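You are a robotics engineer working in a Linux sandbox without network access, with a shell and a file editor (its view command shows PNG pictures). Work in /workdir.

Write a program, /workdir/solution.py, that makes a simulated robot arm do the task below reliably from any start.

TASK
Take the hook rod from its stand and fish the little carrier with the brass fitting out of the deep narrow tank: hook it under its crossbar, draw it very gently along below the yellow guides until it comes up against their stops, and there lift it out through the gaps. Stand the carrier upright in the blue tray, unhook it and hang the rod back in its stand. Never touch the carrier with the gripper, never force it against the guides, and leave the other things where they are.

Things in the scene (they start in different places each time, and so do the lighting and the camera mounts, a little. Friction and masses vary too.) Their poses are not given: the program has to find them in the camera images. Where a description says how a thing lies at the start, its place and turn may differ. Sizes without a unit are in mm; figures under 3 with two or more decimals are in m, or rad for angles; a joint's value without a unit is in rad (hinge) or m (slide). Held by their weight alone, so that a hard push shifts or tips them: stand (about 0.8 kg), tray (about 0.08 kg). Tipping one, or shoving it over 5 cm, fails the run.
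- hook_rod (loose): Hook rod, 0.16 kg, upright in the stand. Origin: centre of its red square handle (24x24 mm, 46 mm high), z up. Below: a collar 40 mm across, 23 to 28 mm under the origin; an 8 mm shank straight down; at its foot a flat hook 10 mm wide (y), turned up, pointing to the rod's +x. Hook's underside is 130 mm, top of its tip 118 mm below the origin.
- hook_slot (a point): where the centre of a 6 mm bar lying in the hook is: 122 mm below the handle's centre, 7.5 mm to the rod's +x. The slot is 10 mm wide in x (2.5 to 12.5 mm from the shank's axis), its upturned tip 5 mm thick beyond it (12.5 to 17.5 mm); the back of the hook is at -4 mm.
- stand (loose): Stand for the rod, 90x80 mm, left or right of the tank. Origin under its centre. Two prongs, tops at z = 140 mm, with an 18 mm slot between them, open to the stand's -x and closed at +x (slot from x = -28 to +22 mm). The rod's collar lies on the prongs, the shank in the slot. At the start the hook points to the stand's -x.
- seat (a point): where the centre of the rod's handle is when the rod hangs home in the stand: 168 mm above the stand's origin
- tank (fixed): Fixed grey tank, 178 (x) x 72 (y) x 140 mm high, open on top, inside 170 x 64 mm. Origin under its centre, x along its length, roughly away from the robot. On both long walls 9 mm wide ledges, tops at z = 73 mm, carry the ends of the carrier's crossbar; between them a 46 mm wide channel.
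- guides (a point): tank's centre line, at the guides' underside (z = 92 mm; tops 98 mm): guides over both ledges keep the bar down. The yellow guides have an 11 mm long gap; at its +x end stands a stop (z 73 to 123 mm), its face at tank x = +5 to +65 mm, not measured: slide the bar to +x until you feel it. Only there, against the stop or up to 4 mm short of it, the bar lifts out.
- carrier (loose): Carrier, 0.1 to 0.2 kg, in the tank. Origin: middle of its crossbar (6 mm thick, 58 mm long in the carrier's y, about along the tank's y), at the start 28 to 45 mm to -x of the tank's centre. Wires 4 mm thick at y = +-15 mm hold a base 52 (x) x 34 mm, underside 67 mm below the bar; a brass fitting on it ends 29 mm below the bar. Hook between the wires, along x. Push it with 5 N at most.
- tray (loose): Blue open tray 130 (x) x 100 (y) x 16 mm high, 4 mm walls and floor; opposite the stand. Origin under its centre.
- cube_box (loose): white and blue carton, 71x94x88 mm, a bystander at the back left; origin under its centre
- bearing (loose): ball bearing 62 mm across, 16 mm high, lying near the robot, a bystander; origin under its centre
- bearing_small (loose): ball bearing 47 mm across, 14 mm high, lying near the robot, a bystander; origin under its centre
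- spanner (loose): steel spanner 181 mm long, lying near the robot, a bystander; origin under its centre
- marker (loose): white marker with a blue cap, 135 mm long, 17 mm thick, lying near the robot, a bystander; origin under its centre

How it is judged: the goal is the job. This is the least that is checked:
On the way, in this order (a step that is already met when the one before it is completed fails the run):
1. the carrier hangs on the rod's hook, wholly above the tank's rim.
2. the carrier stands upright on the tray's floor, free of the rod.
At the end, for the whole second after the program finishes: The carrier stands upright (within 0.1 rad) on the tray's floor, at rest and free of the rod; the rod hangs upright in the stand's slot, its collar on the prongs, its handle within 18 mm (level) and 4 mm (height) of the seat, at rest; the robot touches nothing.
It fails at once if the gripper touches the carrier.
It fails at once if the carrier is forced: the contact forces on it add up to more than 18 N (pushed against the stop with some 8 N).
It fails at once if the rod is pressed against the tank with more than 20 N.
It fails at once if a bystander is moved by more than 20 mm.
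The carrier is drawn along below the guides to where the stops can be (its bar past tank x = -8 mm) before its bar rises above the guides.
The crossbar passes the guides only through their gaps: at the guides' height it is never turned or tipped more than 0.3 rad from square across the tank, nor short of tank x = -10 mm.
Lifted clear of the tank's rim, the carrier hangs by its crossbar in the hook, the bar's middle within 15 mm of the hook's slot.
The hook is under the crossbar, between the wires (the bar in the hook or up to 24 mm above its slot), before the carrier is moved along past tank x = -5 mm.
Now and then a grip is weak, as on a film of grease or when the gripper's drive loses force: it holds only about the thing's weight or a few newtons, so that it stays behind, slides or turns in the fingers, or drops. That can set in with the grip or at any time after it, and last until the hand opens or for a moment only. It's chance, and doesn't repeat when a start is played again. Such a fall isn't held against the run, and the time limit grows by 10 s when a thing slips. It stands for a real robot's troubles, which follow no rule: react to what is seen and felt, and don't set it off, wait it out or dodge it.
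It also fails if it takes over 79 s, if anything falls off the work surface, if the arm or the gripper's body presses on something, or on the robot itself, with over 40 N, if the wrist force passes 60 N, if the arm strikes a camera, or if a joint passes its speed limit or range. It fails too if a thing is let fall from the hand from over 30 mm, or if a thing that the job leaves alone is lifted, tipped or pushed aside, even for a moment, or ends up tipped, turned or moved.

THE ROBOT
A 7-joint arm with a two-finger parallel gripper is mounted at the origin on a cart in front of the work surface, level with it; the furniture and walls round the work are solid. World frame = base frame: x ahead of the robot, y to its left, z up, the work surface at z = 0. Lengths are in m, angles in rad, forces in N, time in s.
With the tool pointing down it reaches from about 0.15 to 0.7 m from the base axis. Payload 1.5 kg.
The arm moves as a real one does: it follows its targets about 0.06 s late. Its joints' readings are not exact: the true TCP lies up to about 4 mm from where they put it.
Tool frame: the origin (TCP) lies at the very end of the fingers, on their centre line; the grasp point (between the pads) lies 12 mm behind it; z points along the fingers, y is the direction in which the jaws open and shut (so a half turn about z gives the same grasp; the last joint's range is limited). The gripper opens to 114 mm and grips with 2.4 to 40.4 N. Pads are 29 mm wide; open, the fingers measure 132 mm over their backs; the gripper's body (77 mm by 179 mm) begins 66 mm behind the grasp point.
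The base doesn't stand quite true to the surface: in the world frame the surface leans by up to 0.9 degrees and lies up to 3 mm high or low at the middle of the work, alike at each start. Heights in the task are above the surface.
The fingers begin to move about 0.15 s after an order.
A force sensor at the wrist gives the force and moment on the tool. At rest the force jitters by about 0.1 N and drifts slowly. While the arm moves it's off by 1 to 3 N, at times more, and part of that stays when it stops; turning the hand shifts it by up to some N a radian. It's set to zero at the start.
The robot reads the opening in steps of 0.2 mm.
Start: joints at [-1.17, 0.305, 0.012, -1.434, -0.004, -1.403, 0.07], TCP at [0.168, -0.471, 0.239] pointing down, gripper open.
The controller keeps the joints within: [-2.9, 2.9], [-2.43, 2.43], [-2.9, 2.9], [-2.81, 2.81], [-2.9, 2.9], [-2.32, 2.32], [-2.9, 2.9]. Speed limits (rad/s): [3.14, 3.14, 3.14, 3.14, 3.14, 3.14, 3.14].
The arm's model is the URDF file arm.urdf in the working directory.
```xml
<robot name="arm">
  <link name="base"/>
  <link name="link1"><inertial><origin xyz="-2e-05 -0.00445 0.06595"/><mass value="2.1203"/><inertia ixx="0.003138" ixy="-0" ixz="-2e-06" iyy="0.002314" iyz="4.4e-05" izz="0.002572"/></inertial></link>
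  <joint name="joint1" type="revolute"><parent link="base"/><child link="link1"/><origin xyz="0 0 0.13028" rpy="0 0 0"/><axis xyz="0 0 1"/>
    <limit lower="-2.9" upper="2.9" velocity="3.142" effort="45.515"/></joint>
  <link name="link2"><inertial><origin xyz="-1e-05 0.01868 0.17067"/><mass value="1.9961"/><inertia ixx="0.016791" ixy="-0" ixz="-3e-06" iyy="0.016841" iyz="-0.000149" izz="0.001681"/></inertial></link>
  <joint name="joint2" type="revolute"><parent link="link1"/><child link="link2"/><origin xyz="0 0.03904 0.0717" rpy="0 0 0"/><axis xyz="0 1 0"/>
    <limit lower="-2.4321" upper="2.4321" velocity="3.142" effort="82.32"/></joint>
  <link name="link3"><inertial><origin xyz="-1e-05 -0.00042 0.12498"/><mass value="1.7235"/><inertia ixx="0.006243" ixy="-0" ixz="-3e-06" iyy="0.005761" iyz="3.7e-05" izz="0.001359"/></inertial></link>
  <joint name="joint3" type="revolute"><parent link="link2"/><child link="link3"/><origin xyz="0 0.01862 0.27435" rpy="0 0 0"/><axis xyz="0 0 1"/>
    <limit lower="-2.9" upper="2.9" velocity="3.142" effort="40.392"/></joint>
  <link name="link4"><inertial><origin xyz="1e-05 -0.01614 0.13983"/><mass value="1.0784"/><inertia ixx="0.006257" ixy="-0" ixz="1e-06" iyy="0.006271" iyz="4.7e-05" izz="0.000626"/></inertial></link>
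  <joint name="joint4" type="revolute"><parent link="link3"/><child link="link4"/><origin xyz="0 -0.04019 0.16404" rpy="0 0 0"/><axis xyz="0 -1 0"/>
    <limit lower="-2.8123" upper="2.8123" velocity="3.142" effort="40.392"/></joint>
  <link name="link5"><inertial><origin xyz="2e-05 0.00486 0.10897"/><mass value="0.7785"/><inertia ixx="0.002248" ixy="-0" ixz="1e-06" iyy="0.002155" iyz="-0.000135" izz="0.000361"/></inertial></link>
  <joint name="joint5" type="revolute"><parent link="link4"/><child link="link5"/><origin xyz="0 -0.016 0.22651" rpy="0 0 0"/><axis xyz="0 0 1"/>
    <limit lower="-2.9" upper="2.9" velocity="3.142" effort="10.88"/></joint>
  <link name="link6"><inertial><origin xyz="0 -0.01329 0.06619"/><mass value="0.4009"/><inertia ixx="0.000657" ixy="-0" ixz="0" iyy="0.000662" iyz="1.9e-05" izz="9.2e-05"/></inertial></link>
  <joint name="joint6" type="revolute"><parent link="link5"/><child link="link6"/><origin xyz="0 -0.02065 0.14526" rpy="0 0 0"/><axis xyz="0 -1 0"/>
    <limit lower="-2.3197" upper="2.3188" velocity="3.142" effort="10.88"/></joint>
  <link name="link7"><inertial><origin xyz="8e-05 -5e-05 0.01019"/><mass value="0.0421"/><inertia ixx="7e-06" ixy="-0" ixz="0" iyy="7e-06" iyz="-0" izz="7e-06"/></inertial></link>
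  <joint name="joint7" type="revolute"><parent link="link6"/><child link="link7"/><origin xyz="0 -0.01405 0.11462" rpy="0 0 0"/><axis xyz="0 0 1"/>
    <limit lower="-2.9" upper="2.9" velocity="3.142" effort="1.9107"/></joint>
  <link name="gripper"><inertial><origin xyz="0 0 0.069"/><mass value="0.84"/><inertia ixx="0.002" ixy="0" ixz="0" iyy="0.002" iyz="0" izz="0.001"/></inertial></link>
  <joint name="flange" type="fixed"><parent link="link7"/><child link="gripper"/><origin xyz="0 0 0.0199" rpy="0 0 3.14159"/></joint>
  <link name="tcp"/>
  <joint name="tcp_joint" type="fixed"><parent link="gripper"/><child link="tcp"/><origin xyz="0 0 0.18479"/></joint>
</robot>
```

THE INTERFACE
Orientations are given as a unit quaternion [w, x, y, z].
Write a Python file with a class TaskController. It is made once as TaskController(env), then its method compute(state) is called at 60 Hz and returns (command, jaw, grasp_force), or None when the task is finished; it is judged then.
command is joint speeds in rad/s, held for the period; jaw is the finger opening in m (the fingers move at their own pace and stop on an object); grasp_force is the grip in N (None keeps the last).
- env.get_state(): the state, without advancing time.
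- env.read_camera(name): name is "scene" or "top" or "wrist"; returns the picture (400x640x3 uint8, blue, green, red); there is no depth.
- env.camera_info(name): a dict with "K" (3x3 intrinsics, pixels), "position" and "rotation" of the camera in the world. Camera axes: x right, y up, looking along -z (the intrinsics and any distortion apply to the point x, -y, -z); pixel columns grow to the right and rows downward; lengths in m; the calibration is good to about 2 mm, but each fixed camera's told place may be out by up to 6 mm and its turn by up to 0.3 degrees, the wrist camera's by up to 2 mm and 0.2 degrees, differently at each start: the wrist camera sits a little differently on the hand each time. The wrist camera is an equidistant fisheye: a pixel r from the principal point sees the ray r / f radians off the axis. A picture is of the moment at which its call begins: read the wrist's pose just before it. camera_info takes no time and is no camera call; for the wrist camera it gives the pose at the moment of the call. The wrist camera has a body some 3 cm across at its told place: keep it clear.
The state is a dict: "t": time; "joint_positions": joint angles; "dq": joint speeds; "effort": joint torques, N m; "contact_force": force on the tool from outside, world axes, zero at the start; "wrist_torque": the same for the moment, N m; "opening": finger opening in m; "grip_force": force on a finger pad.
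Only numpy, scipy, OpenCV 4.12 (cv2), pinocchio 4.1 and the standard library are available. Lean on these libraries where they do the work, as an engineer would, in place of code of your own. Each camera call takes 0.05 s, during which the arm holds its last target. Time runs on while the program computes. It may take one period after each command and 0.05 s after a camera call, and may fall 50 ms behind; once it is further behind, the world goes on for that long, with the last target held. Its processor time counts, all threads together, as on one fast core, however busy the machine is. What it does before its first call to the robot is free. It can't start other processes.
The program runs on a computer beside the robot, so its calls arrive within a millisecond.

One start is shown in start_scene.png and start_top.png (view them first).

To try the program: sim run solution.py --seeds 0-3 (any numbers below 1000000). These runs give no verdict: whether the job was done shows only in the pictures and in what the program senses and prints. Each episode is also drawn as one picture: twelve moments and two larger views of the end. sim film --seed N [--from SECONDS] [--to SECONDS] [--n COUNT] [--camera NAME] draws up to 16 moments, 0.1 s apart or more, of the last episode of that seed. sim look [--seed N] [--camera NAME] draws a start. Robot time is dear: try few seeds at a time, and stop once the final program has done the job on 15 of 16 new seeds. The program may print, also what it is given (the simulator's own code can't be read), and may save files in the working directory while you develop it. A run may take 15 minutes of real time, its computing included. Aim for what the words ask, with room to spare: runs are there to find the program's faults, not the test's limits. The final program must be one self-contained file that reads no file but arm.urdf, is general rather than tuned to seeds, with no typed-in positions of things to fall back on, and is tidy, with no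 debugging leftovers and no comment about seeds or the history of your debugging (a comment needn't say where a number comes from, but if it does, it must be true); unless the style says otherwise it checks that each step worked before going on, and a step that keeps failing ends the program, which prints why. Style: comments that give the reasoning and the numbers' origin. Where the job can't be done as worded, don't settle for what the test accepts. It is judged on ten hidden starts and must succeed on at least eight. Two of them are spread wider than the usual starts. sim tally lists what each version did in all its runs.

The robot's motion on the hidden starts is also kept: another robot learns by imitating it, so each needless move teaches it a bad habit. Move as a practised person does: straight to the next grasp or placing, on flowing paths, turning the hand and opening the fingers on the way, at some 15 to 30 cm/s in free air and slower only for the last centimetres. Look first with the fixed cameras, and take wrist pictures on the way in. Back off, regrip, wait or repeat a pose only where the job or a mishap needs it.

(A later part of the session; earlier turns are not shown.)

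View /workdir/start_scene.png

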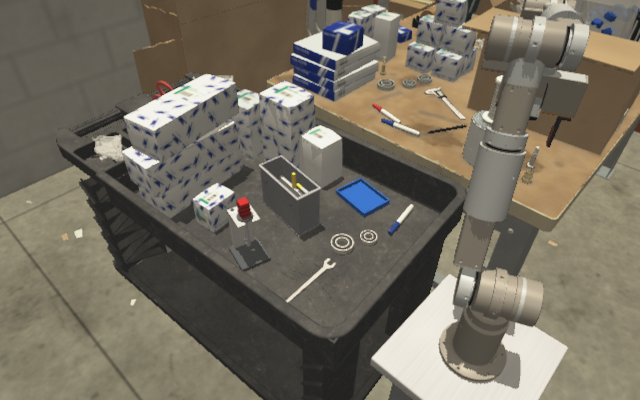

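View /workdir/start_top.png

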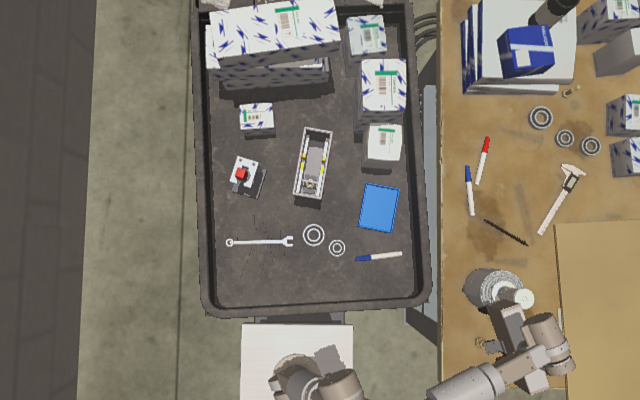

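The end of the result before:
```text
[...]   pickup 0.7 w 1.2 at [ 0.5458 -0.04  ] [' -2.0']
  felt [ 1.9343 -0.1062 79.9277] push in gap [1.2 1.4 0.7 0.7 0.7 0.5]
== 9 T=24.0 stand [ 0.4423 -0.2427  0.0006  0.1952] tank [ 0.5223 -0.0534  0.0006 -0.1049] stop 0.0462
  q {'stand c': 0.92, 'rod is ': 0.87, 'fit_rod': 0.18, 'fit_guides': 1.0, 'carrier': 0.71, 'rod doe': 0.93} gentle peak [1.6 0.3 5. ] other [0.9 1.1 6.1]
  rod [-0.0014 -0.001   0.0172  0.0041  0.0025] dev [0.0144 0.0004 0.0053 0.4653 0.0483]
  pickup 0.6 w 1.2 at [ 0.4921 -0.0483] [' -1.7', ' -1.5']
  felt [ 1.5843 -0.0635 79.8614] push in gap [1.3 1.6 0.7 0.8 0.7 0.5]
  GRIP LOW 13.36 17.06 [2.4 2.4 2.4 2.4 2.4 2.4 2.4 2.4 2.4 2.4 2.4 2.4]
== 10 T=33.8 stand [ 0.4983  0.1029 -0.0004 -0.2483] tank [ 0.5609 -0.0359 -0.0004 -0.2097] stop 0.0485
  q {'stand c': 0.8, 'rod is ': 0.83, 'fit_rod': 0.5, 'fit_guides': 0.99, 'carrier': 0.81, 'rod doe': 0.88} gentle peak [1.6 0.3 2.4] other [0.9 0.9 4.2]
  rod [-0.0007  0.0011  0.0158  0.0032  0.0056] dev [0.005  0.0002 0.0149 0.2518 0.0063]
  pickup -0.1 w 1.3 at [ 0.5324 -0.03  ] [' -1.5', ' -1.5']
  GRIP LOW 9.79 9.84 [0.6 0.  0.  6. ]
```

```bash
cd /workdir; python3 show.py s10 | sed -n 10,30p; cp t.png t7.png; python3 show.py s9 | sed -n 12,40p;  python3 show.py s7 | sed -n 1,45p
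```

View /workdir/t.png

View /workdir/w.png

```text
7.03 carrier [ 0.5295 -0.0292 -0.2173] 0.9
8.93 fit_rod [-0.0008  0.0011  0.0156  0.0049  0.0037] 1.0
8.93 carrier [ 0.5303 -0.0295 -0.2193] 0.87
8.93 hanging -1.5
10.12 fit_rod [-0.0005  0.0011  0.0155  0.0144  0.0003] 0.5
10.12 fit_rod [-0.0057  0.0012  0.002   0.255   0.0118] 0.67
10.12 fit_rod [-0.0019  0.0012  0.0012  0.025   0.002 ] 1.0
10.12 fit_rod [-0.002   0.0013  0.0009  0.0231  0.0018] 1.0
13.61 fit_rod [-0.0017  0.0012  0.0017  0.0239 -0.0002] 1.0
13.61 stand c [ 0.4982  0.1028 -0.245 ] 0.8
15.81 rod doe [ 0.4971  0.1023 -0.257 ] 0.93
17.02 fit_rod [-0.0007  0.001   0.0164  0.0038  0.0108] 1.0
17.44 fit_rod [-0.0007  0.001   0.0165  0.0087  0.0104] 1.0
19.24 fit_rod [-0.0008  0.001   0.0161  0.0083  0.0061] 1.0
19.24 fit_guides [ 0.5609 -0.036   0.0047 -0.2051  0.0483] 1.0
19.24 carrier [ 0.5581 -0.0351 -0.2184] 0.94
19.93 fit_rod [-0.0009  0.0011  0.0158  0.0101  0.0109] 1.0
19.93 fit_guides [ 0.5609 -0.0359  0.0031 -0.2097  0.0485] 1.0
19.93 carrier [ 0.5582 -0.0351 -0.2184] 0.81
21.82 fit_rod [-0.0007  0.001   0.0163  0.0093  0.004 ] 1.0
21.82 carrier [ 0.559  -0.0354 -0.2162] 0.83
8.32 carrier [ 0.4899 -0.0481 -0.112 ] 0.71
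8.32 hanging -1.7
11.03 fit_rod [-0.0016 -0.001   0.0166  0.0087 -0.0071] 0.95
11.93 fit_rod [-0.0016 -0.001   0.0165  0.0076 -0.0051] 0.97
13.12 fit_rod [-0.0016 -0.001   0.0166  0.0104  0.0022] 0.97
14.19 fit_rod [-0.0015 -0.001   0.0166  0.0101 -0.0006] 0.98
15.31 fit_rod [-0.0012 -0.001   0.0145  0.0401  0.0069] 1.0
17.31 fit_rod [-0.0012 -0.0006  0.0118  0.0452  0.0308] 0.18
17.31 fit_rod [-0.0097 -0.001   0.0179 -0.4533 -0.0273] 0.63
17.31 fit_rod [-0.0157 -0.0008  0.0137 -0.0188 -0.0376] 1.0
17.31 fit_rod [-0.0097 -0.0009  0.0179 -0.4612 -0.0258] 0.63
17.84 fit_rod [-0.0157 -0.0008  0.0137 -0.0175 -0.0408] 1.0
17.84 carrier [ 0.5263  0.1639 -0.1592] 0.75
17.84 hanging -1.5
18.88 fit_rod [-0.0158 -0.0008  0.0136 -0.02   -0.0442] 1.0
18.88 carrier [ 0.5334  0.1624 -0.1225] 1.0
21.76 fit_rod [-0.0154 -0.0008  0.0143 -0.0191 -0.0458] 1.0
21.76 stand c [ 0.4423 -0.2427  0.1952] 0.92
24.02 rod doe [ 0.4422 -0.2431  0.1861] 0.93
[(0.0, ''), (0.56, 'reach_for_rod'), (2.14, 'grip_rod'), (3.33, 'draw_rod_from_stand'), (4.49, 'hook_carrier'), (8.32, 'draw_to_stop'), (11.03, 'lift_through_gaps'), (11.93, 'carry_to_tray'), (15.31, 'stand_in_tray/renew_grip_on_fitting'), (17.31, 'stand_in_tray/unhook'), (17.51, 'recover'), (17.84, 'recover/stand_in_tray/unhook'), (18.88, 'recover/hang_rod/bring_rod_to_stand'), (22.39, 'recover/hang_rod/seat_rod'), (23.24, 'recover/hang_rod/leave_rod'), (24.02, '')]
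2.25 stand c [ 0.4426 -0.1407 -0.1855] 1.0
2.25 rod is  [ 0.4427 -0.1416 -0.2338] 0.87
3.43 fit_rod [-0.0007  0.0004  0.0163  0.0056  0.0038] 1.0
3.85 fit_rod [-0.0014  0.0002  0.0167 -0.0205  0.0053] 0.48
3.85 fit_rod [-0.0013  0.0005  0.0052  0.0089  0.0082] 1.0
3.85 fit_rod [-0.0015  0.0005  0.0048  0.0062  0.0107] 1.0
3.85 fit_rod [-0.0013  0.0005  0.005   0.0077  0.0093] 1.0
4.40 fit_rod [-0.0027  0.0005  0.0052 -0.0128  0.0042] 0.5
4.40 fit_rod [-0.0029  0.0013 -0.0128 -0.3379  0.0168] 0.63
4.40 fit_rod [-0.0032  0.0007 -0.0074  0.0081  0.0038] 1.0
4.40 fit_rod [-0.003   0.0007 -0.0069  0.0114  0.0036] 1.0
5.95 rod doe [ 0.441  -0.1412 -0.1981] 0.93
7.17 fit_rod [-0.0006  0.0004  0.0162  0.0066  0.0027] 1.0
7.58 fit_rod [-0.0006  0.0004  0.0163  0.0123  0.0051] 1.0
9.28 fit_rod [-0.0004  0.0004  0.0167  0.0179  0.007 ] 1.0
9.28 fit_guides [0.5209 0.0228 0.0049 0.3024 0.0505] 1.0
9.28 carrier [0.4787 0.0099 0.2561] 0.92
9.97 fit_rod [-0.0006  0.0004  0.0163  0.0155  0.0025] 1.0
9.97 fit_guides [0.5212 0.0227 0.0041 0.3041 0.0506] 1.0
9.97 carrier [0.4789 0.0101 0.2378] 0.9
11.87 fit_rod [-0.0005  0.0004  0.0164  0.0148  0.0066] 1.0
11.87 carrier [0.4797 0.0101 0.2497] 0.73
11.87 hanging -1.4
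12.92 fit_rod [-0.0006  0.0004  0.0159  0.0203  0.0049] 0.98
14.57 fit_rod [-0.0008  0.0003  0.0147  0.0558  0.0039] 0.33
14.57 fit_rod [-0.0066 -0.      0.0179 -0.4715 -0.0336] 0.58
14.57 fit_rod [-0.0114  0.0003  0.0148 -0.0405 -0.0234] 1.0
14.57 fit_rod [-0.0115  0.0003  0.0147 -0.042  -0.023 ] 1.0
15.12 fit_rod [-0.0114  0.0003  0.0149 -0.0425 -0.0224] 1.0
16.68 fit_rod [-0.0114  0.0003  0.0149 -0.0413 -0.0252] 1.0
18.58 fit_rod [-0.011   0.0002  0.0155 -0.0396 -0.0232] 1.0
18.58 fit_guides [0.5212 0.0221 0.005  0.3055 0.0515] 1.0
18.58 carrier [0.4976 0.0143 0.2499] 0.94
19.30 fit_rod [-0.0114  0.0003  0.0147 -0.0419 -0.0182] 1.0
19.30 fit_guides [0.5213 0.0225 0.0043 0.3008 0.0517] 0.99
19.30 carrier [0.498  0.0146 0.2474] 0.88
21.20 fit_rod [-0.0113  0.0003  0.0148 -0.0408 -0.0245] 1.0
21.20 carrier [0.4998 0.0154 0.2429] 0.65
21.20 hanging -0.7
23.83 fit_rod [-0.0112  0.0003  0.0151 -0.0335 -0.0266] 1.0
24.73 fit_rod [-0.0112  0.0003  0.0152 -0.0359 -0.0202] 1.0
25.93 fit_rod [-0.0112  0.0003  0.015  -0.0388 -0.0196] 1.0
27.68 fit_rod [-0.0111  0.0003  0.0153 -0.039  -0.0191] 1.0
29.07 fit_rod [-0.0113  0.0004  0.015  -0.0393 -0.0268] 1.0
29.07 carrier [0.4655 0.1424 0.3098] 0.98
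```

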